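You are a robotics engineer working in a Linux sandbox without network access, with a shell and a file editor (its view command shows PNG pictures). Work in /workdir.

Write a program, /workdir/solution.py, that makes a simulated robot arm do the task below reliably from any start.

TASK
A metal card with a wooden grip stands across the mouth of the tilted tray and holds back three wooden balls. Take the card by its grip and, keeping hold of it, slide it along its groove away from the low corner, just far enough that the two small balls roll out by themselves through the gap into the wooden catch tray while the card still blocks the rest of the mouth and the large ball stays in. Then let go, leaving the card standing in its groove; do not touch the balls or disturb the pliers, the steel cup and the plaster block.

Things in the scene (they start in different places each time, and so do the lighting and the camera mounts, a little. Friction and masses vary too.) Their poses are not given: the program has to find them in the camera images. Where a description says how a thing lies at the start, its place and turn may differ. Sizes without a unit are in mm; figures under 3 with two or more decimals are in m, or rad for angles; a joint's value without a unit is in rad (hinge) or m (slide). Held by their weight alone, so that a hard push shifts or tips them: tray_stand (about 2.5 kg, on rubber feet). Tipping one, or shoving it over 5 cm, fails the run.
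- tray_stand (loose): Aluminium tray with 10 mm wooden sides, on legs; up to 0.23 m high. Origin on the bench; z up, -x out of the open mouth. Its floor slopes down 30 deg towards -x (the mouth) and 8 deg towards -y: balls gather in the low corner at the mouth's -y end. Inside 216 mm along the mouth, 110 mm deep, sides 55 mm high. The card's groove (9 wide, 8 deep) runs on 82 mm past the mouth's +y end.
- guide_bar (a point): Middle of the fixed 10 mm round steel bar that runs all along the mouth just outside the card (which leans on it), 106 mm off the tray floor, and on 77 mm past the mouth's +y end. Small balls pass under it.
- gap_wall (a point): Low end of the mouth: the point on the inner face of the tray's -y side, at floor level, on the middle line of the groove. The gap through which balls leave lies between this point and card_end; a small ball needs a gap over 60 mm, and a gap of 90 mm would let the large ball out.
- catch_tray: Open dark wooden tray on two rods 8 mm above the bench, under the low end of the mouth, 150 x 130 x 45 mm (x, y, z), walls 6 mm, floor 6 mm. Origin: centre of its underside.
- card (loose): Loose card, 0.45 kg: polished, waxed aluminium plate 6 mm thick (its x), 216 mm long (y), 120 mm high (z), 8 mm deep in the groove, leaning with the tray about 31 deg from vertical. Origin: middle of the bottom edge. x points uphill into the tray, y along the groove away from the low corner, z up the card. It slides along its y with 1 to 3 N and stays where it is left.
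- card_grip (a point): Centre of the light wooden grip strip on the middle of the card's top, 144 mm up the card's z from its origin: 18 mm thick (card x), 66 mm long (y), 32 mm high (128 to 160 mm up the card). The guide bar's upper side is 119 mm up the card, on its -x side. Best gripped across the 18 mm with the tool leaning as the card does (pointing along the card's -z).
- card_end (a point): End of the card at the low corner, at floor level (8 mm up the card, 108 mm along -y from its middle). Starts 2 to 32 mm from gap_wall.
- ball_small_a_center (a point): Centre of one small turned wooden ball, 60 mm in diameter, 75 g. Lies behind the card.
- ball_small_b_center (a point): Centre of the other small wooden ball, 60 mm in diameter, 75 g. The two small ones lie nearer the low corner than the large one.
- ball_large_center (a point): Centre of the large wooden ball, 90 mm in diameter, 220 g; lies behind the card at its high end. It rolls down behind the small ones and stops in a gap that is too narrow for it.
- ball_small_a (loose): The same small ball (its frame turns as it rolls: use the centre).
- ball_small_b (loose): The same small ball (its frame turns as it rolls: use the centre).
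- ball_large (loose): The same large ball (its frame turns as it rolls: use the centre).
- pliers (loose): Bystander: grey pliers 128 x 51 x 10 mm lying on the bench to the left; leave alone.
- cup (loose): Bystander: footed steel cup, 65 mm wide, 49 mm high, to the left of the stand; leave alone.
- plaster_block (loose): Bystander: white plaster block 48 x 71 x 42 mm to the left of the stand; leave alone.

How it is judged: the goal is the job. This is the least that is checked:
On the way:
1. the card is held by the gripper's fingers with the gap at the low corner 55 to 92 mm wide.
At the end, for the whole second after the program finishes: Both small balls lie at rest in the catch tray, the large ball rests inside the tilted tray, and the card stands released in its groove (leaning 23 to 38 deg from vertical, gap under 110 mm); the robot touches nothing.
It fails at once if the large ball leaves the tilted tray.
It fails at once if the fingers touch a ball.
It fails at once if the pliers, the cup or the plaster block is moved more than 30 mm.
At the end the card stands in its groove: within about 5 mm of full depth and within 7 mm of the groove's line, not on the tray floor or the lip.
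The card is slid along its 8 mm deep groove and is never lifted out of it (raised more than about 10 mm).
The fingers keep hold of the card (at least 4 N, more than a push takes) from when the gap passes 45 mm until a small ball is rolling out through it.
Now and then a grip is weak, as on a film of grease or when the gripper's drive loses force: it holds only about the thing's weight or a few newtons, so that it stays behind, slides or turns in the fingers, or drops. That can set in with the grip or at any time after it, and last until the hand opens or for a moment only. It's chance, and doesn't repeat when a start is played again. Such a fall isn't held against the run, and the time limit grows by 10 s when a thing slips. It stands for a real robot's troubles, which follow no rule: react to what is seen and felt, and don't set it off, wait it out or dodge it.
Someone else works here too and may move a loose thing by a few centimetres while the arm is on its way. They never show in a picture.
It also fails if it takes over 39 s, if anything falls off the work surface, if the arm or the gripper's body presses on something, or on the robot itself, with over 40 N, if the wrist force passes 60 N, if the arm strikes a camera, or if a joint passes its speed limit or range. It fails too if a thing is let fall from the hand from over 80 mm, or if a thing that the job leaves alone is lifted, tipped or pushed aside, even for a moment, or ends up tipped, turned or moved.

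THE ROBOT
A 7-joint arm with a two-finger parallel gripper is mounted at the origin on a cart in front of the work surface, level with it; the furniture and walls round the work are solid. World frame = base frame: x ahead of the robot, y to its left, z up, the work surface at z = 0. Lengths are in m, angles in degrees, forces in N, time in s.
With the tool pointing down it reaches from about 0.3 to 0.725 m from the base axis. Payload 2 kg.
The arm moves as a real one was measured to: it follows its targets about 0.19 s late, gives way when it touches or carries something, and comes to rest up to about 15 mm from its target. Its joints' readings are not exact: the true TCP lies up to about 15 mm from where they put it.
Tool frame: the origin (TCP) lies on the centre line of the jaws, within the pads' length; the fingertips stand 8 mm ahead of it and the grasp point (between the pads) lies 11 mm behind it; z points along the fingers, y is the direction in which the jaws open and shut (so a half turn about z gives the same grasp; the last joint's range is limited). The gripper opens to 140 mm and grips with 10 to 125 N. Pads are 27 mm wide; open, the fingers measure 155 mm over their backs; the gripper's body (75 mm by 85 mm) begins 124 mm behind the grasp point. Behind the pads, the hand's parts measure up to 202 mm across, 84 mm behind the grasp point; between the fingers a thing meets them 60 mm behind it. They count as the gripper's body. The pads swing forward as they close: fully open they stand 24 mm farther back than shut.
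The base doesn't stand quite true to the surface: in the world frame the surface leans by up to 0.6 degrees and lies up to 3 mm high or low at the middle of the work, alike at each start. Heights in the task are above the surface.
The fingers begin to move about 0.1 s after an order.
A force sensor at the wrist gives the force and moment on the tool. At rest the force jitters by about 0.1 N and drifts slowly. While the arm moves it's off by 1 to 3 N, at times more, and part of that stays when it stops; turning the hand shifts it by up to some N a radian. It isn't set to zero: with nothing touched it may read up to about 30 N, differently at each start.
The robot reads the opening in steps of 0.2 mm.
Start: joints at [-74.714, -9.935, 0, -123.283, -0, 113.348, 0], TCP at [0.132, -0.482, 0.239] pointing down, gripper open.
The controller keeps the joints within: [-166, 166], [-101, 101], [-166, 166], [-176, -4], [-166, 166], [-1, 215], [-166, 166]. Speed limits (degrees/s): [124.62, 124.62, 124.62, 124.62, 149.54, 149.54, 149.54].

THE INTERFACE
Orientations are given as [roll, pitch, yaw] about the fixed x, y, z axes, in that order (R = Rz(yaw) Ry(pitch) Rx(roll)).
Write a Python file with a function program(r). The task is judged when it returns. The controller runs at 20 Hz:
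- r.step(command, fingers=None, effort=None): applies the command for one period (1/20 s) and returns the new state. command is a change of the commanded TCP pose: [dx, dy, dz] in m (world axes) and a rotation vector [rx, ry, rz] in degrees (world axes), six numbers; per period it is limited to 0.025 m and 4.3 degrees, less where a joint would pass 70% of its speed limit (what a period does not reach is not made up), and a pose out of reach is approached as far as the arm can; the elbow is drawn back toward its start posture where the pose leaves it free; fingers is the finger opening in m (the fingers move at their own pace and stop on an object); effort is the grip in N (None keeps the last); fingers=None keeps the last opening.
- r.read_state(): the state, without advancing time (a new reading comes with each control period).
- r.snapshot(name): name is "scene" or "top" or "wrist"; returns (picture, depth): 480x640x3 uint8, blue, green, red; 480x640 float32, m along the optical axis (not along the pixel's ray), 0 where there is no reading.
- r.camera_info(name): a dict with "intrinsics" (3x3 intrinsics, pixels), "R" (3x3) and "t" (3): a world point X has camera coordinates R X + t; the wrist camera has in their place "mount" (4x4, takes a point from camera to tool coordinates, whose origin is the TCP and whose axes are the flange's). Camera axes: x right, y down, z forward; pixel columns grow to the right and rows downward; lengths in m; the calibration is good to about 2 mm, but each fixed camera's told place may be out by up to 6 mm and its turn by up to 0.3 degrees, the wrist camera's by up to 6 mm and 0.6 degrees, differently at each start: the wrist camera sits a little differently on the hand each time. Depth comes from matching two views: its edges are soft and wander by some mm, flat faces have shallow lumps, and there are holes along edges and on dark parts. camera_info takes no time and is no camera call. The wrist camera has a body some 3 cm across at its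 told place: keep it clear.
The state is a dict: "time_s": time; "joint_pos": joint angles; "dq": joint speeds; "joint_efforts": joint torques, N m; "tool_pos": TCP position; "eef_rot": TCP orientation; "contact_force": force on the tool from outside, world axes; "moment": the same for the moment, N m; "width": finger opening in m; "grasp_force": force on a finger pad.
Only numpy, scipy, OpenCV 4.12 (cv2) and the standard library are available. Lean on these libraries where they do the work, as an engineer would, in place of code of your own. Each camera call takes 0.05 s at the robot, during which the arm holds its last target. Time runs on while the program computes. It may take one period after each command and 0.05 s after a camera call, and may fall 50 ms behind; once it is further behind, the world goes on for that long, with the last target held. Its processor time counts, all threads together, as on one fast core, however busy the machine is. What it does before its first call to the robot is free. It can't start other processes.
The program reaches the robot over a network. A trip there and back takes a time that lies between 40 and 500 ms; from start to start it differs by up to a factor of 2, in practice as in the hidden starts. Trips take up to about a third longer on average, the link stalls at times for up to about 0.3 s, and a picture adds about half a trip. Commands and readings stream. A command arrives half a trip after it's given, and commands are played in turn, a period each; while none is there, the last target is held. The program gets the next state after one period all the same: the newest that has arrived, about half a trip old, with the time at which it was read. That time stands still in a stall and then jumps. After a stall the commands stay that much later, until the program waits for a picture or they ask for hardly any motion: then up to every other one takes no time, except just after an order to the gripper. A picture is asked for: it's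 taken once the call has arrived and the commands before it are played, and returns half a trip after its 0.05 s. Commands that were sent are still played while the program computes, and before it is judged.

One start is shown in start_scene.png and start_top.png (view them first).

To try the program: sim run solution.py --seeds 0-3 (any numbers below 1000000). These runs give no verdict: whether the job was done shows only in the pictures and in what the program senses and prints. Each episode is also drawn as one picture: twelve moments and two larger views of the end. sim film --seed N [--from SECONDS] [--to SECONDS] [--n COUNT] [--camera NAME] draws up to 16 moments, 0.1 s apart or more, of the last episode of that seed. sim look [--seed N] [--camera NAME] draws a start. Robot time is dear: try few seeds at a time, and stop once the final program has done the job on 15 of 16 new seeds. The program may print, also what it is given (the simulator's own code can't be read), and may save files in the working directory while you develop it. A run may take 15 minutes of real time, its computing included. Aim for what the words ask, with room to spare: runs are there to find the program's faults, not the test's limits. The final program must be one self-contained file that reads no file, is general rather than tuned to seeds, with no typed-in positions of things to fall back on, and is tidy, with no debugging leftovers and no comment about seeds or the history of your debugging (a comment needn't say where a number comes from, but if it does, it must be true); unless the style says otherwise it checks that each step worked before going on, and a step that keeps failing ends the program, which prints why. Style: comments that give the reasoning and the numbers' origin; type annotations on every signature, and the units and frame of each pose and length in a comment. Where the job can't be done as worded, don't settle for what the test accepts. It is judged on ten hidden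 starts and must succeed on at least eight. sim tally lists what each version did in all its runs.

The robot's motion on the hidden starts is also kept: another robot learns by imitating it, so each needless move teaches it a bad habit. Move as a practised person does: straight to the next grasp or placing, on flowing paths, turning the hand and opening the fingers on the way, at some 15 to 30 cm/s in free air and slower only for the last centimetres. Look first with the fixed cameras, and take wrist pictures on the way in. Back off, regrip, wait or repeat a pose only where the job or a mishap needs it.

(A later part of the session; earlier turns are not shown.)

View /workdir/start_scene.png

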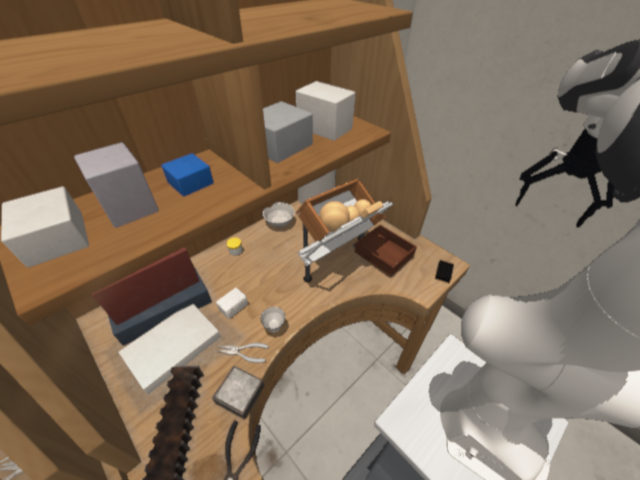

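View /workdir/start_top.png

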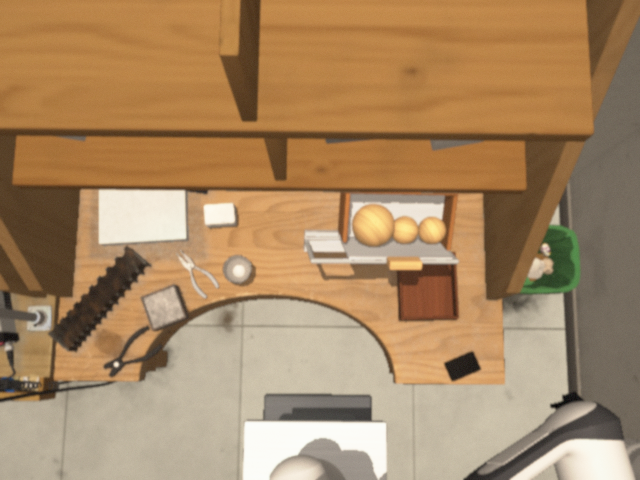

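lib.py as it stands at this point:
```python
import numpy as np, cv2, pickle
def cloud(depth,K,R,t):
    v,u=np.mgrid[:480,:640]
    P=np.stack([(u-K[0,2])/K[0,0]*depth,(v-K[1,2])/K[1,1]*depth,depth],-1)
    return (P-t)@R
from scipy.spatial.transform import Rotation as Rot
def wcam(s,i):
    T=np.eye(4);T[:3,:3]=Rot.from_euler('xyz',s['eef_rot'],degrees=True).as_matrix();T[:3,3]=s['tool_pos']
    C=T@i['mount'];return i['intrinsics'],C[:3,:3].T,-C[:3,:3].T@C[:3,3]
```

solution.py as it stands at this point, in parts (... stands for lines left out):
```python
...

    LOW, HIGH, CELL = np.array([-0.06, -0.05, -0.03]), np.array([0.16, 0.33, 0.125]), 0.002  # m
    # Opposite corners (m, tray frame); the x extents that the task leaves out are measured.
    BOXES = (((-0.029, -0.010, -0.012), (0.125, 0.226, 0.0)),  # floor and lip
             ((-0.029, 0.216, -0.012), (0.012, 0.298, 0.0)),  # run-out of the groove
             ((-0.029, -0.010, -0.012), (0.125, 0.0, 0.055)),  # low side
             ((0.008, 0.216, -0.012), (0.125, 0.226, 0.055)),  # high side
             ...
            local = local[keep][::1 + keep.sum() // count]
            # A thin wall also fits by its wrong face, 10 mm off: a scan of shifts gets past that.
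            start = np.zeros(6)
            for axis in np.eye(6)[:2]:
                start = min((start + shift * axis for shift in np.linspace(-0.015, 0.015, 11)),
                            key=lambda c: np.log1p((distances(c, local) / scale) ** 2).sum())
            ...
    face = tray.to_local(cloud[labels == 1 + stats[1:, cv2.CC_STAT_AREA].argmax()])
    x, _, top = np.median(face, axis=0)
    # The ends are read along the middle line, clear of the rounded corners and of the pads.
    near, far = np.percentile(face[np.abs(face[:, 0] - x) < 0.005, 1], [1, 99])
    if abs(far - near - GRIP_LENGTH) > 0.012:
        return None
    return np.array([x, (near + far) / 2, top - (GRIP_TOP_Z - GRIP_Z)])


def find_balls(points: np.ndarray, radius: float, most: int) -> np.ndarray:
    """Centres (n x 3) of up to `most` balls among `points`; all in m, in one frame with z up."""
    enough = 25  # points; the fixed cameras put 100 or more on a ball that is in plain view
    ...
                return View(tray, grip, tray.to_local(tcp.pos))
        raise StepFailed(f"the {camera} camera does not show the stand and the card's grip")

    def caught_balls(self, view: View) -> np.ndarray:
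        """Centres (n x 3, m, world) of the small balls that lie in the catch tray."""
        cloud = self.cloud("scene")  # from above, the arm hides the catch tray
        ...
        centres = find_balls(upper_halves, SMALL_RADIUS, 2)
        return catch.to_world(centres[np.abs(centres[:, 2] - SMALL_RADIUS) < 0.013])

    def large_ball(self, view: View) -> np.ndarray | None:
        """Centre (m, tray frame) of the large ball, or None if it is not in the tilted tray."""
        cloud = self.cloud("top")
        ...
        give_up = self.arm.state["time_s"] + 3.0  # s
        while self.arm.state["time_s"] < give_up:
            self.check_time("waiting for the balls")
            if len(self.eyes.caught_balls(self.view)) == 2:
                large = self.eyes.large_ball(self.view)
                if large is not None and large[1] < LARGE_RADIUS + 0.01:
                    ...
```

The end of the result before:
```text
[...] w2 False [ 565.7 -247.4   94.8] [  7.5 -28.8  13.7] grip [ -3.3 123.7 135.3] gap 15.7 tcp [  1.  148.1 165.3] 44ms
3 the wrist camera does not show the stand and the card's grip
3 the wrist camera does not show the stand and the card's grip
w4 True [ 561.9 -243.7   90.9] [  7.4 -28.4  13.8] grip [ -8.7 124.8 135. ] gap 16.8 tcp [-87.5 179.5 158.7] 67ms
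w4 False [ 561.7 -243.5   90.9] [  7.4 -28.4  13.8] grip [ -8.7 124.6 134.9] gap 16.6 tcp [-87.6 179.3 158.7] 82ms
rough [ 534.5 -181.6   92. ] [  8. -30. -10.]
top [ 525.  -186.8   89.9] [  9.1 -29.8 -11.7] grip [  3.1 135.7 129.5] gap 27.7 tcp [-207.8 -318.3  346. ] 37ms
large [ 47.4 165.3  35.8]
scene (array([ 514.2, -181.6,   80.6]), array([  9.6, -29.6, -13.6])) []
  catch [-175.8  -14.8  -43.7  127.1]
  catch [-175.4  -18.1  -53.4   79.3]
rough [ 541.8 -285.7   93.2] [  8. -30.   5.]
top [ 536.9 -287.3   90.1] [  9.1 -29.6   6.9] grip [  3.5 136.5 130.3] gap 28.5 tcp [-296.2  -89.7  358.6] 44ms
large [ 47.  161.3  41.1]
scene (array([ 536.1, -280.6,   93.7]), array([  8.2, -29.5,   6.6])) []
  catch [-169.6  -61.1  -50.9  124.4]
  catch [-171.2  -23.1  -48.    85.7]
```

```bash
cd /workdir; python3 - <<'E'
s=open('solution.py').read()
s=s.replace("for axis in np.eye(6)[:2]:","for axis in np.eye(6)[[2, 0, 1]]:")
s=s.replace("((-0.029, -0.010, -0.012), (0.125, 0.226, 0.0)),  # floor and lip","((-0.029, -0.010, -0.060), (0.125, 0.226, 0.0)),  # floor and lip, solid underneath")
s=s.replace("((-0.029, 0.216, -0.012), (0.012","((-0.029, 0.216, -0.060), (0.012")
a=s.index("    near, far = np.percentile(face")
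b=s.index("def find_balls")
s=s[:a]+'''    off_line = np.abs(face[:, 0] - x)
    low, high = np.percentile(face[off_line <= np.median(off_line), 1], [1, 99])
    if not 0.4 * GRIP_LENGTH < high - low < 1.3 * GRIP_LENGTH:
        return None
    # The high end faces the wrist camera; the low end can be hidden behind the fingers.
    low = min(low, high - 0.95 * GRIP_LENGTH)
    return np.array([x, (low + high) / 2, top - (GRIP_TOP_Z - GRIP_Z)])


'''+s[b:]
open('solution.py','w').write(s)
E
cat > hook.py <<'E'


# ---- development recorder (appended to a copy of the solution only)
import pickle as _pk
np.set_printoptions(suppress=True,linewidth=200,precision=1)
_program=program
_LOG={'steps':[],'pics':[]}
_cur={}
_look=Eyes.look
def _l(self,camera,last=None):
    v=_look(self,camera,last);_cur['v']=v
    s=self.robot.read_state()
    print('%.2f'%s['time_s'],camera,v.tray.pos*1e3,v.tray.rot.as_euler('xyz',degrees=True),'grip',v.grip*1e3,'gap %.1f'%(v.gap*1e3),'tcp-grip',(v.tcp-v.grip)*1e3,'F',v.tray.rot.inv().apply(self.arm.force),'g %.0f w %.1f'%(s['grasp_force'],s['width']*1e3))
    return v
Eyes.look=_l
def _wrap(cls,name):
    f=getattr(cls,name)
    def g(self,*a,**k):
        o=f(self,*a,**k);print('  %.2f'%self.arm.robot.read_state()['time_s'],name,np.round(o*1e3,1).tolist() if isinstance(o,np.ndarray) else o);return o
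    setattr(cls,name,g)
for _n in('caught_balls','large_ball'):_wrap(Eyes,_n)
for _n in('grasp','pull_open','release'):_wrap(Job,_n)
_step=Arm.step
def _s(self,*a,**k):
    _step(self,*a,**k);v=_cur['v']
    _LOG['steps'].append((self.state,self.wanted.pos,self.wanted.rot.as_quat(),self.trim.copy(),self.force,v.tray.pos,v.tray.rot.as_quat()))
Arm.step=_s
class _R:
    def __init__(s,r): s.r=r;s.step=r.step;s.read_state=r.read_state;s.camera_info=r.camera_info
    def snapshot(s,n):
        b=s.r.read_state();p=s.r.snapshot(n);_LOG['pics'].append((n,p,s.r.camera_info(n),b,s.r.read_state()));return p
def program(r):
    try:_program(_R(r))
    finally:
        J=np.array([x[0]['joint_pos'] for x in _LOG['steps']]);F=np.array([np.linalg.norm(x[4]) for x in _LOG['steps']])
        k=int(abs(r.camera_info('top')['t'][0])*1e7)%100000
        if len(J):print('id',k,'j4min %.0f j2min %.0f Fmax %.1f'%(J[:,3].min(),J[:,1].min(),F.max()))
        _pk.dump(_LOG,open(f'/workdir/data/r_{k}.pkl','wb'))
E
cat > dev.sh <<'E'
cat solution.py hook.py > dev.py; sim run dev.py --seeds $1
E
OMP_NUM_THREADS=1 OPENBLAS_NUM_THREADS=1 python3 t1.py 2>&1 | grep -v '^  ' && sh dev.sh 0-1
```

```text
rough [ 527.9 -272.4   94.7] [  8. -30. -10.]
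top [ 514.9 -271.4   89.2] [  8.7 -30.8 -14.9] grip [  5.4 136.6 132.7] gap 28.6 tcp [-194.7 -255.   332.9] 56ms
large [ 47.4 163.5  42.2]
scene (array([ 503.7, -270.5,   87.1]), array([  9.6, -29.3, -16. ])) []
w0 True [ 504.1 -284.6   91.5] [  7.4 -28.8 -14.3] grip [ -3.9 137.3 135.6] gap 29.3 tcp [-28.5  53.2 234.7] 43ms
w0 False [ 504.  -284.4   91.5] [  7.4 -28.7 -14.3] grip [ -4.  137.1 135.6] gap 29.1 tcp [-28.5  52.9 234.7] 43ms
w1 True [ 506.5 -287.    95.7] [  7.2 -28.9 -14.1] grip [ -3.7 137.7 135.6] gap 29.7 tcp [ -0.1 125.5 214. ] 46ms
w1 False [ 506.9 -287.2   96.2] [  7.  -29.1 -13.9] grip [ -3.6 137.6 135.6] gap 29.6 tcp [  0.1 125.4 213.9] 42ms
w2 True [ 511.3 -285.4   98.7] [  7.2 -29.3 -13.7] grip [ -3.6 138.4 135.5] gap 30.4 tcp [ -4.1 155.3 172.5] 41ms
w2 False [ 511.4 -285.7   98.8] [  7.2 -29.3 -13.6] grip [ -3.8 138.5 135.5] gap 30.5 tcp [ -4.3 155.4 172.4] 38ms
w3 True [ 515.2 -285.6  102.7] [  7.  -29.6 -13.4] grip [ -2.5 138.7 135.5] gap 30.7 tcp [ -5.4 212.8 167.5] 34ms
w3 False [ 514.9 -285.7  103.7] [  6.7 -29.5 -13.3] grip [ -3.  138.1 135. ] gap 30.1 tcp [ -5.8 212.2 167.3] 33ms
w4 True [ 502.6 -280.8   90.8] [  7.5 -27.9 -14.5] grip [ -6.5 138.3 135.3] gap 30.3 tcp [-69.2 184.2 176.8] 36ms
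w4 False [ 502.6 -280.9   90.8] [  7.4 -27.9 -14.5] grip [ -6.5 138.4 135.4] gap 30.4 tcp [-69.3 184.3 176.8] 36ms
rough [ 570.9 -221.6   91.3] [  8. -30.  15.]
top [ 564.8 -224.7   87.2] [  7.8 -28.2  14.1] grip [ -0.3 119.6 131.1] gap 11.6 tcp [-353.5  -94.1  378.2] 48ms
large [ 48.5 160.3  42.9]
scene (array([ 568.6, -233. ,   85.7]), array([  7.9, -28.7,  13.2])) []
w0 True [ 559.2 -248.1   87.9] [  7.6 -28.2  13.6] grip [ -4.2 123.3 135.4] gap 15.3 tcp [-40.1  53.4 236.8] 41ms
w0 False [ 559.4 -248.4   87.9] [  7.6 -28.3  13.6] grip [ -4.2 123.8 135.2] gap 15.8 tcp [-40.   54.  236.8] 38ms
w1 True [ 562.5 -248.9   92.1] [  7.5 -28.6  13.4] grip [ -3.  122.1 135.5] gap 14.1 tcp [ -0.2 120.8 213.1] 41ms
w1 False [ 562.4 -248.8   92.3] [  7.5 -28.6  13.4] grip [ -3.1 122.  135.3] gap 14.0 tcp [ -0.3 120.7 212.8] 43ms
w2 True [ 565.5 -247.3   94.7] [  7.4 -28.8  13.7] grip [ -3.1 123.3 135.4] gap 15.3 tcp [  1.2 147.9 165.4] 38ms
w2 False [ 565.4 -247.5   94.7] [  7.4 -28.8  13.6] grip [ -3.  123.4 135.4] gap 15.4 tcp [  1.2 147.9 165.4] 41ms
w3 True [ 568.5 -248.4   99.2] [  6.8 -29.   14.2] grip [ -2.7 124.3 135.2] gap 16.3 tcp [  6.1 209.3 162. ] 41ms
w3 False [ 568.7 -248.6  100.5] [  6.5 -28.9  14.4] grip [ -3.4 123.7 134.7] gap 15.7 tcp [  5.8 208.6 161.9] 36ms
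w4 True [ 561.9 -243.7   91.1] [  7.3 -28.5  13.8] grip [ -8.6 124.4 134.9] gap 16.4 tcp [-87.4 179.4 158.8] 38ms
w4 False [ 561.6 -243.6   91. ] [  7.4 -28.5  13.8] grip [ -8.6 124.3 134.9] gap 16.3 tcp [-87.5 179.  158.8] 41ms
rough [ 534.5 -181.6   92. ] [  8. -30. -10.]
top [ 524.6 -187.    90. ] [  8.8 -29.5 -11.6] grip [  2.4 132.4 129.7] gap 24.4 tcp [-209.8 -319.5  343. ] 48ms
large [ 47.7 164.7  42.3]
scene (array([ 514.3, -181.7,   80.9]), array([  9.5, -29.6, -13.7])) []
rough [ 541.8 -285.7   93.2] [  8. -30.   5.]
top [ 535.9 -287.6   90.2] [  8.9 -29.    7. ] grip [  2.7 131.9 130. ] gap 23.9 tcp [-299.2  -90.2  354.5] 44ms
large [ 47.5 162.2  46.3]
scene (array([ 535.9, -280.8,   94.2]), array([  8. , -29.3,   6.6])) []
seed 0: ran (11.45 s, 0.48 s of it while the program computed)
  peaks (forces smoothed over 0.04 s; joint_speed as a share of its limit): {'wrist_N': 5.46, 'joint_speed': 0.28}
  printed:
    0.13 top [ 514.9 -271.4   89.2] [  8.7 -30.8 -14.9] grip [  5.4 136.6 132.7] gap 28.6 tcp-grip [-200.1 -391.6  200.1] F [0. 0. 0.] g 0 w 139.9
    2.56 wrist [ 507.3 -285.8   95.4] [  7.2 -28.9 -14. ] grip [ -3.9 138.8 135.5] gap 30.8 tcp-grip [-10.2  12.9  70. ] F [ 0.3  1.4 -0.2] g 0 w 56.0
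    4.10 wrist [ 511.8 -282.8   98.4] [  7.2 -29.2 -13.6] grip [ -3.4 138.6 135.7] gap 30.6 tcp-grip [ 0.6 -2.7 -4.5] F [-0.5 -0.5 -0.8] g 0 w 56.0
      4.49 grasp None
    4.99 wrist [ 512.3 -282.9   98.9] [  7.1 -29.2 -13.5] grip [ -2.5 138.4 136.2] gap 30.4 tcp-grip [ 0.  -1.1 -3.3] F [ 0.4 -0.8 -4.1] g 51 w 15.9
    6.53 wrist [ 514.6 -282.9  101.3] [  7.2 -29.3 -13.3] grip [ -3.4 179.8 137.1] gap 71.8 tcp-grip [ 0.1 -1.1 -3.2] F [ 2.5  0.7 -4.6] g 51 w 15.9
      6.53 pull_open True
      6.77 caught_balls [[381.8, -194.1, 42.9], [444.7, -259.0, 40.7]]
      7.03 large_ball [41.7, 45.7, 43.4]
      7.33 release None
    8.35 wrist [ 511.4 -287.1   99.5] [  7.1 -29.3 -13.9] grip [ -3.8 179.6 135.5] gap 71.6 tcp-grip [ 1.5  4.  69.8] F [-0.2 -0.4  1.2] g 0 w 56.0
      8.62 caught_balls [[381.2, -194.8, 42.8], [444.9, -264.6, 41.1]]
      8.84 large_ball [41.8, 46.4, 41.6]
      9.05 caught_balls [[445.2, -264.8, 41.4], [380.0, -191.6, 41.0]]
      9.32 large_ball [40.9, 48.2, 43.1]
      9.56 caught_balls [[444.7, -264.6, 42.0], [381.0, -193.3, 41.6]]
      9.84 large_ball [39.7, 46.2, 44.3]
      10.03 caught_balls [[382.1, -194.3, 42.3], [444.8, -264.9, 41.3]]
    Done: both small balls are in the catch tray, the large one stayed in, and the card stands at a gap of 72 mm.
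    id 23729 j4min -161 j2min -53 Fmax 5.4
seed 1: ran (11.28 s, 0.6 s of it while the program computed)
  peaks (forces smoothed over 0.04 s; joint_speed as a share of its limit): {'wrist_N': 7.29, 'joint_speed': 0.2}
  printed:
    0.16 top [ 564.8 -224.7   87.2] [  7.8 -28.2  14.1] grip [ -0.3 119.6 131.1] gap 11.6 tcp-grip [-353.3 -213.7  247.1] F [0. 0. 0.] g 0 w 139.9
    2.49 wrist [ 562.5 -248.8   91. ] [  7.5 -28.5  13.4] grip [ -3.1 122.8 135.6] gap 14.8 tcp-grip [-2.2 16.6 68.2] F [1.5 0.2 0.1] g 0 w 56.0
    3.52 wrist [ 565.4 -245.8   94.7] [  7.4 -28.8  13.9] grip [ -3.4 123.  135.5] gap 15.0 tcp-grip [-5.5 -0.7 -5.6] F [-1.3 -0.8 -0.3] g 0 w 56.0
      3.87 grasp None
    4.57 wrist [ 565.5 -244.4   94.8] [  7.3 -28.7  14. ] grip [ -3.2 134.5 135.7] gap 26.5 tcp-grip [ 0.3 -2.8 -5.1] F [-1.  -3.1 -2.2] g 50 w 16.2
    6.04 wrist [ 567.2 -246.6   97.4] [  7.2 -28.6  14. ] grip [ -3.9 182.5 138.4] gap 74.5 tcp-grip [ 0.5 -2.1 -4.9] F [ 2.3 -0.6 -4.4] g 50 w 15.9
      6.04 pull_open True
      6.23 caught_balls [[426.8, -219.2, 37.2], [503.6, -221.2, 34.9]]
      6.44 large_ball [35.2, 39.5, 41.6]
      6.69 release None
    7.61 wrist [ 565.1 -250.    94. ] [  7.2 -28.7  13.8] grip [ -2.8 183.5 135.3] gap 75.5 tcp-grip [ 4.6 -5.3 69.2] F [ 0.9 -0.1  1.9] g 0 w 56.0
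      7.82 caught_balls [[503.9, -222.5, 36.2], [423.9, -220.0, 35.4]]
      8.03 large_ball [36.7, 40.3, 43.2]
      8.19 caught_balls [[503.7, -222.6, 35.4], [421.8, -220.5, 34.1]]
      8.51 large_ball [37.5, 42.0, 40.7]
      8.68 caught_balls [[425.3, -219.7, 36.4], [505.9, -222.8, 35.5]]
      8.93 large_ball [34.0, 42.0, 41.6]
      9.08 caught_balls [[503.2, -221.9, 35.7], [425.7, -218.8, 34.2]]
      9.33 large_ball [32.9, 42.0, 43.9]
      9.48 caught_balls [[425.9, -219.7, 36.3], [504.8, -222.5, 35.3]]
      9.74 large_ball [37.7, 43.6, 39.5]
      9.90 caught_balls [[425.9, -221.1, 36.1], [504.3, -221.1, 34.7]]
    Done: both small balls are in the catch tray, the large one stayed in, and the card stands at a gap of 76 mm.
    id 59767 j4min -152 j2min -39 Fmax 10.8
seed 0 drawn, picture: /workdir/pics/film_8_0.png
seed 1 drawn, picture: /workdir/pics/film_8_1.png
2 run
```

View /workdir/pics/film_8_1.png

```bash
cd /workdir; cat > tr.py <<'E'
from lib import *
import sys
np.set_printoptions(suppress=True,linewidth=200,formatter={'float':'{:6.1f}'.format})
d=pickle.load(open(f'data/r_{sys.argv[1]}.pkl','rb'))
t0,t1=float(sys.argv[2]),float(sys.argv[3])
for s,w,q,trim,F,tp,tq in d['steps'][::int(sys.argv[4]) if len(sys.argv)>4 else 1]:
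    if t0<=s['time_s']<=t1:
        R=Rot.from_quat(tq).inv()
        print('%.2f'%s['time_s'],'want',R.apply(w-tp)*1e3,'is',R.apply(s['tool_pos']-tp)*1e3,'rot',R.apply((Rot.from_euler('xyz',s['eef_rot'],degrees=True)*Rot.from_quat(q).inv()).as_rotvec(degrees=True)),'trim',R.apply(trim[:3])*1e3,'F',R.apply(F),'%.0f %.1f'%(s['grasp_force'],s['width']*1e3))
E
python3 tr.py 59767 1.8 7.6; echo; python3 tr.py 23729 2.4 4.6 2
```

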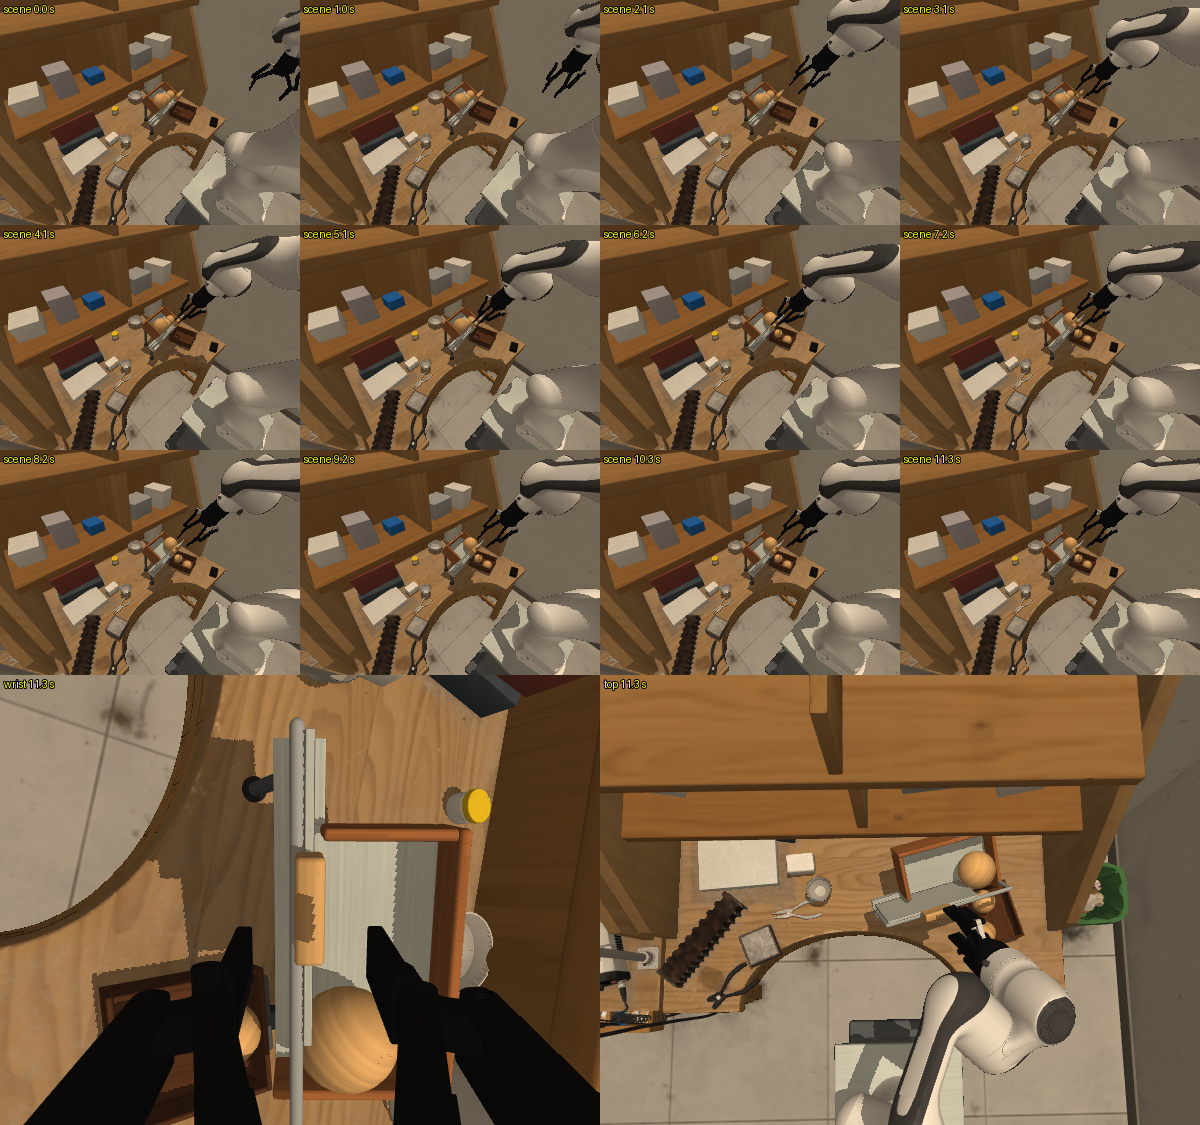

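```text
1.82 want [ -51.5   90.3  248.9] is [-102.2   65.4  275.1] rot [  -0.2    4.4    0.1] trim [   8.1   11.3   -1.7] F [   0.9    1.5    0.4] 0 56.0
1.87 want [ -43.1   95.5  243.5] is [ -91.2   72.6  270.1] rot [  -0.2    4.2    0.1] trim [   8.1   10.6   -1.7] F [   1.3    1.2    2.8] 0 56.0
1.91 want [ -35.3  100.2  238.3] is [ -82.2   78.0  265.8] rot [  -0.2    4.1    0.1] trim [   8.1   10.1   -1.8] F [   1.3    1.0    0.7] 0 56.0
1.97 want [ -28.3  104.5  233.2] is [ -70.0   84.9  259.7] rot [  -0.3    3.7    0.2] trim [   8.0    9.4   -1.9] F [   0.6    1.9    0.4] 0 56.0
2.02 want [ -22.0  108.3  228.2] is [ -60.0   90.0  254.4] rot [  -0.4    3.3    0.2] trim [   7.8    8.7   -2.0] F [  -0.4    0.4   -0.2] 0 56.0
2.07 want [ -16.6  111.6  223.2] is [ -50.6   94.8  249.0] rot [  -0.6    3.0    0.3] trim [   7.5    8.2   -2.1] F [   0.0    0.7    0.1] 0 56.0
2.12 want [ -12.0  114.4  218.5] is [ -42.0   99.2  243.5] rot [  -0.7    2.6    0.3] trim [   7.2    7.7   -2.2] F [  -0.3    0.9   -0.2] 0 56.0
2.17 want [  -8.4  116.7  213.9] is [ -34.2  103.4  237.9] rot [  -0.7    2.3    0.3] trim [   6.8    7.2   -2.2] F [   0.8    0.7   -1.2] 0 56.0
2.22 want [  -5.7  118.3  209.4] is [ -27.4  107.3  232.4] rot [  -0.7    1.9    0.3] trim [   6.3    6.7   -2.1] F [   0.8    0.1   -1.2] 0 56.0
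2.27 want [  -4.1  119.3  205.1] is [ -21.6  110.9  227.0] rot [  -0.7    1.5    0.3] trim [   5.9    6.2   -2.0] F [   1.4    0.1    0.1] 0 56.0
2.31 want [  -3.5  119.6  201.0] is [ -17.5  113.7  222.8] rot [  -0.6    1.2    0.3] trim [   5.5    5.7   -1.9] F [   1.5    0.2    0.1] 0 56.0
2.54 want [   1.5  139.3  188.0] is [  -1.4  143.6  195.6] rot [  -0.5    0.1    0.2] trim [   5.1    4.7   -1.6] F [  -0.4   -0.0    0.0] 0 56.0
2.59 want [   1.3  138.7  183.5] is [  -1.3  144.5  193.0] rot [  -0.4    0.1    0.2] trim [   5.0    4.2   -1.4] F [  -0.3    0.2   -0.5] 0 56.0
2.64 want [   1.0  137.8  178.7] is [  -1.5  144.9  191.4] rot [  -0.4    0.1    0.2] trim [   5.1    3.5   -1.3] F [  -0.1   -0.3    0.1] 0 56.0
2.69 want [   0.7  136.6  173.8] is [  -1.8  144.7  190.4] rot [  -0.3    0.1    0.2] trim [   5.2    2.8   -1.4] F [  -0.5   -0.7    0.7] 0 56.0
2.74 want [   0.2  135.2  168.8] is [  -1.9  143.9  189.4] rot [  -0.4    0.1    0.2] trim [   5.4    2.2   -1.7] F [  -0.9   -0.8    1.4] 0 56.0
2.79 want [  -0.2  133.7  163.8] is [  -1.8  142.8  187.8] rot [  -0.4    0.1    0.2] trim [   5.6    1.7   -2.2] F [  -0.5   -0.2    1.5] 0 56.0
2.83 want [  -0.7  132.0  159.0] is [  -1.5  141.7  185.9] rot [  -0.5    0.1    0.2] trim [   5.7    1.3   -2.7] F [  -0.4   -0.5    1.3] 0 56.0
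2.88 want [  -1.2  130.4  154.3] is [  -1.0  140.2  182.7] rot [  -0.5    0.1    0.2] trim [   5.8    0.8   -3.3] F [  -0.8   -0.1    1.5] 0 56.0
2.94 want [  -1.7  128.7  150.0] is [  -0.4  138.4  178.0] rot [  -0.5    0.0    0.1] trim [   5.9    0.4   -4.1] F [  -0.9   -0.6    1.9] 0 56.0
2.99 want [  -2.2  127.2  146.1] is [   0.0  136.9  173.0] rot [  -0.5   -0.0    0.0] trim [   5.8    0.1   -4.7] F [  -1.2   -0.7    1.1] 0 56.0
3.04 want [  -2.6  125.7  142.7] is [   0.2  135.3  167.3] rot [  -0.4   -0.1   -0.1] trim [   5.7   -0.2   -5.2] F [  -0.9   -1.3    0.7] 0 56.0
3.09 want [  -3.0  124.6  139.9] is [   0.1  133.9  161.3] rot [  -0.4   -0.0   -0.3] trim [   5.6   -0.5   -5.5] F [  -1.3   -0.6   -0.4] 0 56.0
3.13 want [  -3.3  123.6  137.8] is [  -0.3  132.7  156.1] rot [  -0.2   -0.0   -0.5] trim [   5.5   -0.7   -5.6] F [  -0.7   -0.4    1.3] 0 56.0
3.18 want [  -3.4  123.0  136.5] is [  -0.9  131.3  150.1] rot [  -0.1    0.1   -0.7] trim [   5.4   -1.0   -5.5] F [  -0.7   -0.8    0.1] 0 56.0
3.24 want [  -3.5  122.8  136.0] is [  -1.9  129.6  143.7] rot [   0.0    0.1   -0.9] trim [   5.4   -1.3   -5.0] F [  -0.9   -0.3   -1.1] 0 56.0
3.29 want [  -3.5  122.8  136.0] is [  -2.8  128.1  138.9] rot [   0.1    0.2   -1.0] trim [   5.4   -1.4   -4.4] F [  -0.1   -0.4   -0.9] 0 56.0
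3.34 want [  -3.5  122.8  136.0] is [  -3.9  126.6  135.0] rot [   0.2    0.3   -1.0] trim [   5.5   -1.6   -3.7] F [  -1.3   -0.8   -0.3] 0 56.0
3.57 want [  -6.5  120.8  134.6] is [  -9.9  120.7  128.4] rot [   0.4    0.2   -0.9] trim [   5.9   -1.5   -2.6] F [   0.2   -0.1    0.4] 0 56.0
3.62 want [  -5.9  121.1  134.9] is [  -9.8  120.3  128.7] rot [   0.4    0.2   -0.9] trim [   6.2   -1.4   -2.0] F [   0.6   -0.1    0.2] 0 56.0
3.66 want [  -5.1  121.5  135.2] is [  -9.8  120.1  128.9] rot [   0.3    0.2   -1.0] trim [   6.4   -1.4   -1.5] F [   0.1   -0.2    0.2] 0 56.0
3.72 want [  -4.4  121.9  135.6] is [  -9.7  120.0  129.0] rot [   0.3    0.2   -1.1] trim [   6.8   -1.2   -0.9] F [   0.2   -0.2    0.1] 0 50.0
3.77 want [  -3.7  122.2  135.9] is [  -9.4  120.0  129.0] rot [   0.3    0.2   -1.2] trim [   7.1   -1.1   -0.4] F [  -0.0    0.2   -0.1] 0 37.8
3.81 want [  -3.5  122.3  136.0] is [  -8.4  120.0  129.2] rot [   0.2    0.1   -1.2] trim [   8.0   -1.0    0.1] F [  10.7    0.7    1.0] 7 27.6
3.87 want [  -3.5  122.3  136.0] is [  -2.0  120.3  130.3] rot [   0.1   -0.4   -0.9] trim [   7.4   -0.8    0.9] F [  -2.8   -2.2    1.7] 51 16.2
3.92 want [  -3.5  122.8  136.0] is [  -1.5  121.3  130.0] rot [   0.1   -0.4   -0.7] trim [   6.8   -0.8    1.4] F [  -3.0   -0.6   -0.5] 51 16.2
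3.97 want [  -3.5  124.0  136.0] is [  -1.8  121.3  130.0] rot [   0.2   -0.4   -0.8] trim [   6.3   -0.7    1.8] F [  -2.8   -0.8   -1.6] 50 16.2
4.02 want [  -3.5  126.0  136.0] is [  -2.2  121.3  129.9] rot [   0.2   -0.5   -0.9] trim [   5.8   -0.6    2.3] F [  -2.9   -0.4   -1.7] 50 16.2
4.07 want [  -3.5  128.4  136.0] is [  -2.4  121.4  129.9] rot [   0.3   -0.5   -0.9] trim [   5.6   -0.4    2.6] F [  -1.4   -0.9   -2.8] 50 16.2
4.12 want [  -3.5  131.2  136.0] is [  -2.5  121.5  130.0] rot [   0.3   -0.5   -0.9] trim [   5.3   -0.2    3.0] F [  -1.2   -1.3   -3.2] 50 16.2
4.16 want [  -3.5  134.2  136.0] is [  -2.6  121.6  130.0] rot [   0.3   -0.5   -0.9] trim [   5.1    0.1    3.2] F [  -1.3   -1.5   -3.0] 50 16.2
4.22 want [  -3.5  137.2  136.0] is [  -2.6  121.9  129.9] rot [   0.4   -0.5   -0.8] trim [   4.8    0.7    3.7] F [  -1.6   -2.1   -2.4] 50 16.2
4.27 want [  -3.5  140.1  136.0] is [  -2.7  122.3  129.9] rot [   0.4   -0.5   -0.7] trim [   4.6    1.4    4.1] F [  -1.4   -2.4   -2.2] 50 16.2
4.31 want [  -3.5  142.7  136.0] is [  -2.8  123.1  129.9] rot [   0.4   -0.5   -0.6] trim [   4.5    2.0    4.5] F [  -1.2   -2.7   -2.5] 50 16.2
4.37 want [  -3.5  144.8  136.0] is [  -2.7  124.9  129.9] rot [   0.5   -0.5   -0.4] trim [   4.3    3.0    5.0] F [  -0.9   -3.1   -1.4] 50 16.2
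4.42 want [  -3.5  146.3  136.0] is [  -2.7  127.1  130.0] rot [   0.5   -0.5   -0.3] trim [   4.1    3.8    5.5] F [  -1.0   -3.1   -2.2] 50 16.2
4.62 want [  -4.0  146.2  136.4] is [  -2.6  140.2  131.1] rot [   0.7   -0.5   -0.3] trim [   3.8    4.0    6.0] F [  -0.0   -1.8   -3.5] 50 16.2
4.67 want [  -4.0  148.1  136.4] is [  -2.5  143.5  131.3] rot [   0.7   -0.5   -0.3] trim [   3.6    3.9    6.2] F [  -0.7   -1.7   -3.8] 50 16.2
4.72 want [  -4.0  150.3  136.4] is [  -2.5  146.0  131.5] rot [   0.7   -0.5   -0.3] trim [   3.4    3.7    6.3] F [   0.1   -1.2   -3.9] 50 16.2
4.78 want [  -3.9  152.9  136.3] is [  -2.4  147.9  131.7] rot [   0.7   -0.6   -0.3] trim [   3.3    3.5    6.5] F [   0.2   -1.4   -3.7] 50 16.2
4.83 want [  -3.9  155.7  136.3] is [  -2.4  149.4  131.9] rot [   0.8   -0.6   -0.3] trim [   3.1    3.2    6.6] F [   0.4   -0.9   -4.3] 50 16.2
4.88 want [  -3.8  158.6  136.2] is [  -2.4  150.5  132.1] rot [   0.8   -0.6   -0.3] trim [   3.1    3.0    6.7] F [   0.8   -1.6   -3.9] 50 16.2
4.92 want [  -3.8  161.5  136.2] is [  -2.4  151.3  132.3] rot [   0.8   -0.7   -0.3] trim [   2.9    2.9    6.7] F [   0.2   -1.7   -4.2] 50 16.2
4.97 want [  -3.7  164.3  136.2] is [  -2.3  152.1  132.5] rot [   0.8   -0.7   -0.4] trim [   2.8    3.0    6.8] F [   0.5   -2.4   -3.7] 50 16.2
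5.02 want [  -3.7  166.9  136.1] is [  -2.3  153.0  132.6] rot [   0.8   -0.7   -0.4] trim [   2.7    3.1    6.8] F [   0.7   -2.3   -3.4] 50 16.2
5.08 want [  -3.6  169.3  136.1] is [  -2.2  154.6  132.7] rot [   0.8   -0.6   -0.4] trim [   2.5    3.4    6.9] F [   0.2   -1.9   -3.6] 50 16.2
5.12 want [  -3.6  171.3  136.0] is [  -2.1  156.4  132.7] rot [   0.9   -0.6   -0.4] trim [   2.5    3.8    7.0] F [   1.0   -2.5   -3.2] 50 16.2
5.17 want [  -3.5  172.8  136.0] is [  -2.0  158.3  132.7] rot [   0.9   -0.6   -0.4] trim [   2.3    4.1    7.1] F [   0.5   -2.1   -3.1] 50 16.2
5.22 want [  -3.5  173.8  136.0] is [  -1.8  161.4  132.6] rot [   0.9   -0.5   -0.4] trim [   2.2    4.4    7.1] F [   0.9   -1.5   -3.6] 50 16.2
5.28 want [  -3.5  174.2  136.0] is [  -1.6  164.3  132.6] rot [   0.9   -0.5   -0.4] trim [   2.1    4.6    7.2] F [   0.7   -2.5   -3.8] 50 16.2
5.33 want [  -3.5  174.2  136.0] is [  -1.5  167.4  132.6] rot [   0.9   -0.5   -0.4] trim [   1.9    4.7    7.3] F [   0.3   -1.8   -2.9] 50 16.2
5.38 want [  -3.5  174.2  136.0] is [  -1.4  170.4  132.7] rot [   0.9   -0.5   -0.4] trim [   1.7    4.6    7.3] F [   0.2   -1.9   -4.1] 50 16.2
5.42 want [  -3.5  174.2  136.0] is [  -1.3  173.1  132.8] rot [   0.8   -0.5   -0.4] trim [   1.5    4.4    7.3] F [   0.4   -1.8   -4.1] 50 16.2
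5.47 want [  -3.5  174.2  136.0] is [  -0.9  175.4  133.0] rot [   0.8   -0.6   -0.3] trim [   1.3    4.0    7.2] F [   0.7   -1.4   -4.0] 50 16.2
5.53 want [  -3.5  174.2  136.0] is [  -0.9  176.9  133.4] rot [   0.7   -0.6   -0.3] trim [   1.2    3.5    7.2] F [   1.9   -1.3   -3.9] 50 16.2
5.58 want [  -3.5  174.2  136.0] is [  -0.9  177.9  133.8] rot [   0.7   -0.7   -0.2] trim [   1.1    3.0    7.0] F [   2.1   -1.3   -4.7] 50 16.2
5.62 want [  -3.5  174.2  136.0] is [  -0.9  178.3  134.1] rot [   0.7   -0.8   -0.2] trim [   1.0    2.5    6.8] F [   1.7   -0.7   -4.3] 50 15.9
5.67 want [  -3.5  174.2  136.0] is [  -0.9  178.4  134.4] rot [   0.7   -0.8   -0.2] trim [   0.9    2.0    6.6] F [   2.1   -0.5   -4.6] 50 15.9
5.72 want [  -3.5  174.2  136.0] is [  -0.9  178.4  134.5] rot [   0.8   -0.9   -0.2] trim [   0.8    1.5    6.4] F [   1.9   -0.5   -4.5] 50 15.9
5.78 want [  -3.5  174.2  136.0] is [  -0.9  178.3  134.7] rot [   0.8   -0.9   -0.2] trim [   0.6    1.1    6.2] F [   1.3    1.4   -3.3] 50 15.9
5.83 want [  -3.5  174.2  136.0] is [  -0.9  178.5  134.8] rot [   0.9   -1.0   -0.2] trim [   0.5    0.6    6.1] F [   2.1   -0.2   -3.4] 50 15.9
5.88 want [  -3.5  174.2  136.0] is [  -0.9  178.5  134.9] rot [   0.9   -1.0   -0.2] trim [   0.5    0.2    5.8] F [   2.3   -0.6   -4.4] 50 15.9
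6.49 want [  -5.9  176.1  134.5] is [  -3.3  180.4  133.5] rot [   1.0   -1.0   -0.2] trim [   0.3   -0.7    5.3] F [   2.2    0.1   -4.1] 50 15.9
6.54 want [  -5.9  176.1  134.5] is [  -3.3  180.4  133.5] rot [   1.0   -1.0   -0.2] trim [   0.2   -1.1    5.1] F [   2.2    0.1   -4.1] 50 15.9
6.59 want [  -5.9  176.1  134.5] is [  -3.3  180.4  133.5] rot [   1.0   -1.0   -0.2] trim [   0.2   -1.6    4.8] F [   2.3    0.0   -4.2] 50 15.9
6.63 want [  -5.9  176.1  134.5] is [  -3.3  180.4  133.5] rot [   1.0   -1.0   -0.2] trim [   0.0   -1.9    4.8] F [   1.6    0.4   -1.2] 1 18.4
6.69 want [  -5.9  176.1  134.5] is [  -4.1  179.4  133.8] rot [   0.9   -0.9   -0.1] trim [  -0.1   -2.3    5.0] F [   0.4   -0.0    1.3] 0 32.1
6.74 want [  -5.9  176.1  136.0] is [  -4.9  177.9  134.4] rot [   0.7   -0.9   -0.2] trim [  -0.2   -2.5    5.1] F [   0.5   -0.6    1.2] 0 44.6
6.79 want [  -5.9  176.1  140.2] is [  -5.7  176.5  135.0] rot [   0.7   -0.9   -0.2] trim [  -0.2   -2.5    5.1] F [   0.1   -0.2    0.3] 0 55.0
6.84 want [  -5.9  176.1  146.4] is [  -6.3  175.4  135.5] rot [   0.6   -0.9   -0.3] trim [  -0.2   -2.5    5.1] F [  -0.1    0.2   -0.1] 0 56.0
6.89 want [  -5.9  176.0  154.0] is [  -6.8  174.6  135.9] rot [   0.6   -0.9   -0.3] trim [  -0.1   -2.3    5.3] F [   0.2   -0.4    0.5] 0 56.0
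6.93 want [  -6.0  176.0  162.6] is [  -7.3  174.0  136.2] rot [   0.5   -0.9   -0.3] trim [   0.0   -2.1    5.6] F [   0.2    0.2    0.4] 0 56.0
6.99 want [  -6.0  176.0  171.4] is [  -8.2  173.1  136.9] rot [   0.4   -0.8   -0.3] trim [   0.1   -1.8    6.3] F [   0.6   -0.2   -0.2] 0 56.0
7.04 want [  -6.0  176.0  180.0] is [  -8.8  171.8  138.4] rot [   0.2   -0.7   -0.2] trim [   0.2   -1.5    6.9] F [   0.4   -0.2   -1.0] 0 56.0
7.09 want [  -6.0  175.9  187.6] is [  -9.1  170.8  141.4] rot [  -0.0   -0.6   -0.1] trim [   0.1   -1.0    7.6] F [  -0.2   -0.1   -0.8] 0 56.0
7.14 want [  -6.0  175.9  193.8] is [  -8.9  170.9  146.1] rot [  -0.1   -0.5   -0.0] trim [  -0.1   -0.6    8.3] F [   0.1    0.6   -0.9] 0 56.0
7.19 want [  -6.0  175.9  198.0] is [  -7.8  171.6  152.8] rot [  -0.1   -0.4    0.1] trim [  -0.3   -0.3    9.1] F [  -0.3    0.3   -1.1] 0 56.0
7.24 want [  -6.0  175.9  199.5] is [  -6.2  172.5  161.1] rot [   0.0   -0.4    0.2] trim [  -0.5   -0.0    9.9] F [  -0.4   -0.8   -0.8] 0 56.0
7.28 want [  -6.0  175.9  199.5] is [  -4.8  173.3  168.8] rot [   0.1   -0.5    0.2] trim [  -0.7    0.2   10.5] F [   0.1   -1.7    0.0] 0 56.0
7.34 want [  -6.0  175.9  199.5] is [  -3.1  174.2  180.0] rot [   0.1   -0.6    0.3] trim [  -1.0    0.4   11.0] F [  -0.1   -0.1    1.5] 0 56.0
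7.39 want [  -6.0  175.9  199.5] is [  -2.1  174.7  188.9] rot [   0.0   -0.9    0.3] trim [  -1.4    0.5   10.9] F [  -0.0   -0.8    1.7] 0 56.0
7.43 want [  -6.0  175.9  199.5] is [  -1.7  174.9  195.2] rot [  -0.0   -1.0    0.2] trim [  -1.8    0.6   10.5] F [   0.9   -0.0    1.9] 0 56.0

2.62 want [  -8.6  147.7  189.7] is [ -12.2  156.9  198.3] rot [  -0.9   -1.5   -0.6] trim [   4.2   12.5   -2.2] F [  -0.3   -0.2   -0.9] 0 56.0
2.73 want [  -8.0  146.9  180.3] is [ -12.7  157.4  193.6] rot [  -0.6   -1.6   -0.8] trim [   4.4   11.2   -2.5] F [  -0.4   -0.1   -1.5] 0 56.0
2.82 want [  -7.1  145.6  170.0] is [ -12.8  156.0  190.8] rot [  -0.5   -1.8   -1.1] trim [   4.9   10.2   -3.0] F [  -0.1   -0.5    0.1] 0 56.0
2.92 want [  -6.1  143.9  159.9] is [ -13.1  154.3  186.1] rot [  -0.3   -1.9   -1.4] trim [   5.7    9.1   -4.1] F [   0.1   -0.3   -0.4] 0 56.0
3.02 want [  -5.2  142.0  150.6] is [ -12.6  152.4  179.0] rot [  -0.2   -2.2   -1.5] trim [   6.6    8.1   -5.4] F [  -0.0   -1.9    1.1] 0 56.0
3.10 want [  -4.3  140.4  143.0] is [ -12.0  151.1  170.9] rot [  -0.1   -2.3   -1.6] trim [   7.4    7.2   -6.4] F [   0.1    0.3   -0.0] 0 56.0
3.22 want [  -3.7  139.2  137.9] is [ -10.4  150.2  158.0] rot [   0.1   -2.1   -1.7] trim [   8.4    6.0   -7.3] F [  -0.1   -1.4    0.4] 0 56.0
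3.33 want [  -3.5  138.8  136.0] is [  -8.3  149.7  146.1] rot [   0.3   -1.6   -1.7] trim [   9.1    4.8   -7.2] F [   0.5   -1.3   -1.3] 0 56.0
3.42 want [  -3.5  138.8  136.0] is [  -6.8  148.4  137.3] rot [   0.3   -0.9   -1.3] trim [   9.5    3.8   -6.4] F [  -0.8   -0.8   -0.1] 0 56.0
3.52 want [  -3.5  138.8  136.0] is [  -5.2  146.5  130.7] rot [   0.4   -0.2   -0.8] trim [   9.7    2.6   -4.9] F [  -0.2   -0.1   -1.7] 0 56.0
3.61 want [  -3.5  138.8  136.0] is [  -3.8  144.6  128.1] rot [   0.4    0.3   -0.5] trim [   9.5    1.5   -3.4] F [  -0.7   -0.6   -1.8] 0 56.0
3.72 want [  -3.5  138.8  136.0] is [  -2.2  142.3  128.5] rot [   0.5    0.4   -0.2] trim [   9.2    0.7   -1.7] F [  -0.2   -0.7   -0.9] 0 56.0
3.82 want [  -3.5  138.8  136.0] is [  -1.2  140.6  130.0] rot [   0.5    0.2   -0.0] trim [   8.8    0.3   -0.2] F [   0.4   -0.6   -0.7] 0 56.0
3.92 want [  -3.5  138.8  136.0] is [  -0.3  139.6  131.2] rot [   0.6    0.0    0.1] trim [   8.1    0.1    0.8] F [  -0.4   -0.5   -0.8] 0 56.0
4.20 want [  -5.8  135.5  135.4] is [  -2.3  136.6  131.8] rot [   0.5    0.1    0.4] trim [   6.9   -0.3    1.9] F [   0.3    0.2    0.1] 0 56.0
4.28 want [  -4.3  135.8  135.8] is [  -2.2  137.2  131.8] rot [   0.4    0.2    0.2] trim [   6.3   -0.6    2.5] F [   0.2    0.2   -0.4] 0 56.0
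4.40 want [  -3.5  136.0  136.0] is [  -2.2  137.1  132.0] rot [   0.3    0.3    0.1] trim [   5.5   -0.9    3.2] F [  -0.3    0.2   -0.3] 0 31.6
4.49 want [  -3.5  136.0  136.0] is [  -1.4  136.8  132.9] rot [   0.3    0.2    0.0] trim [   4.8   -1.2    3.7] F [  -0.6    0.3   -3.2] 51 15.9
4.59 want [  -3.5  137.6  136.0] is [  -2.0  136.7  132.9] rot [   0.4    0.2   -0.1] trim [   4.4   -1.3    3.5] F [   0.6    0.0   -4.5] 50 15.9
```

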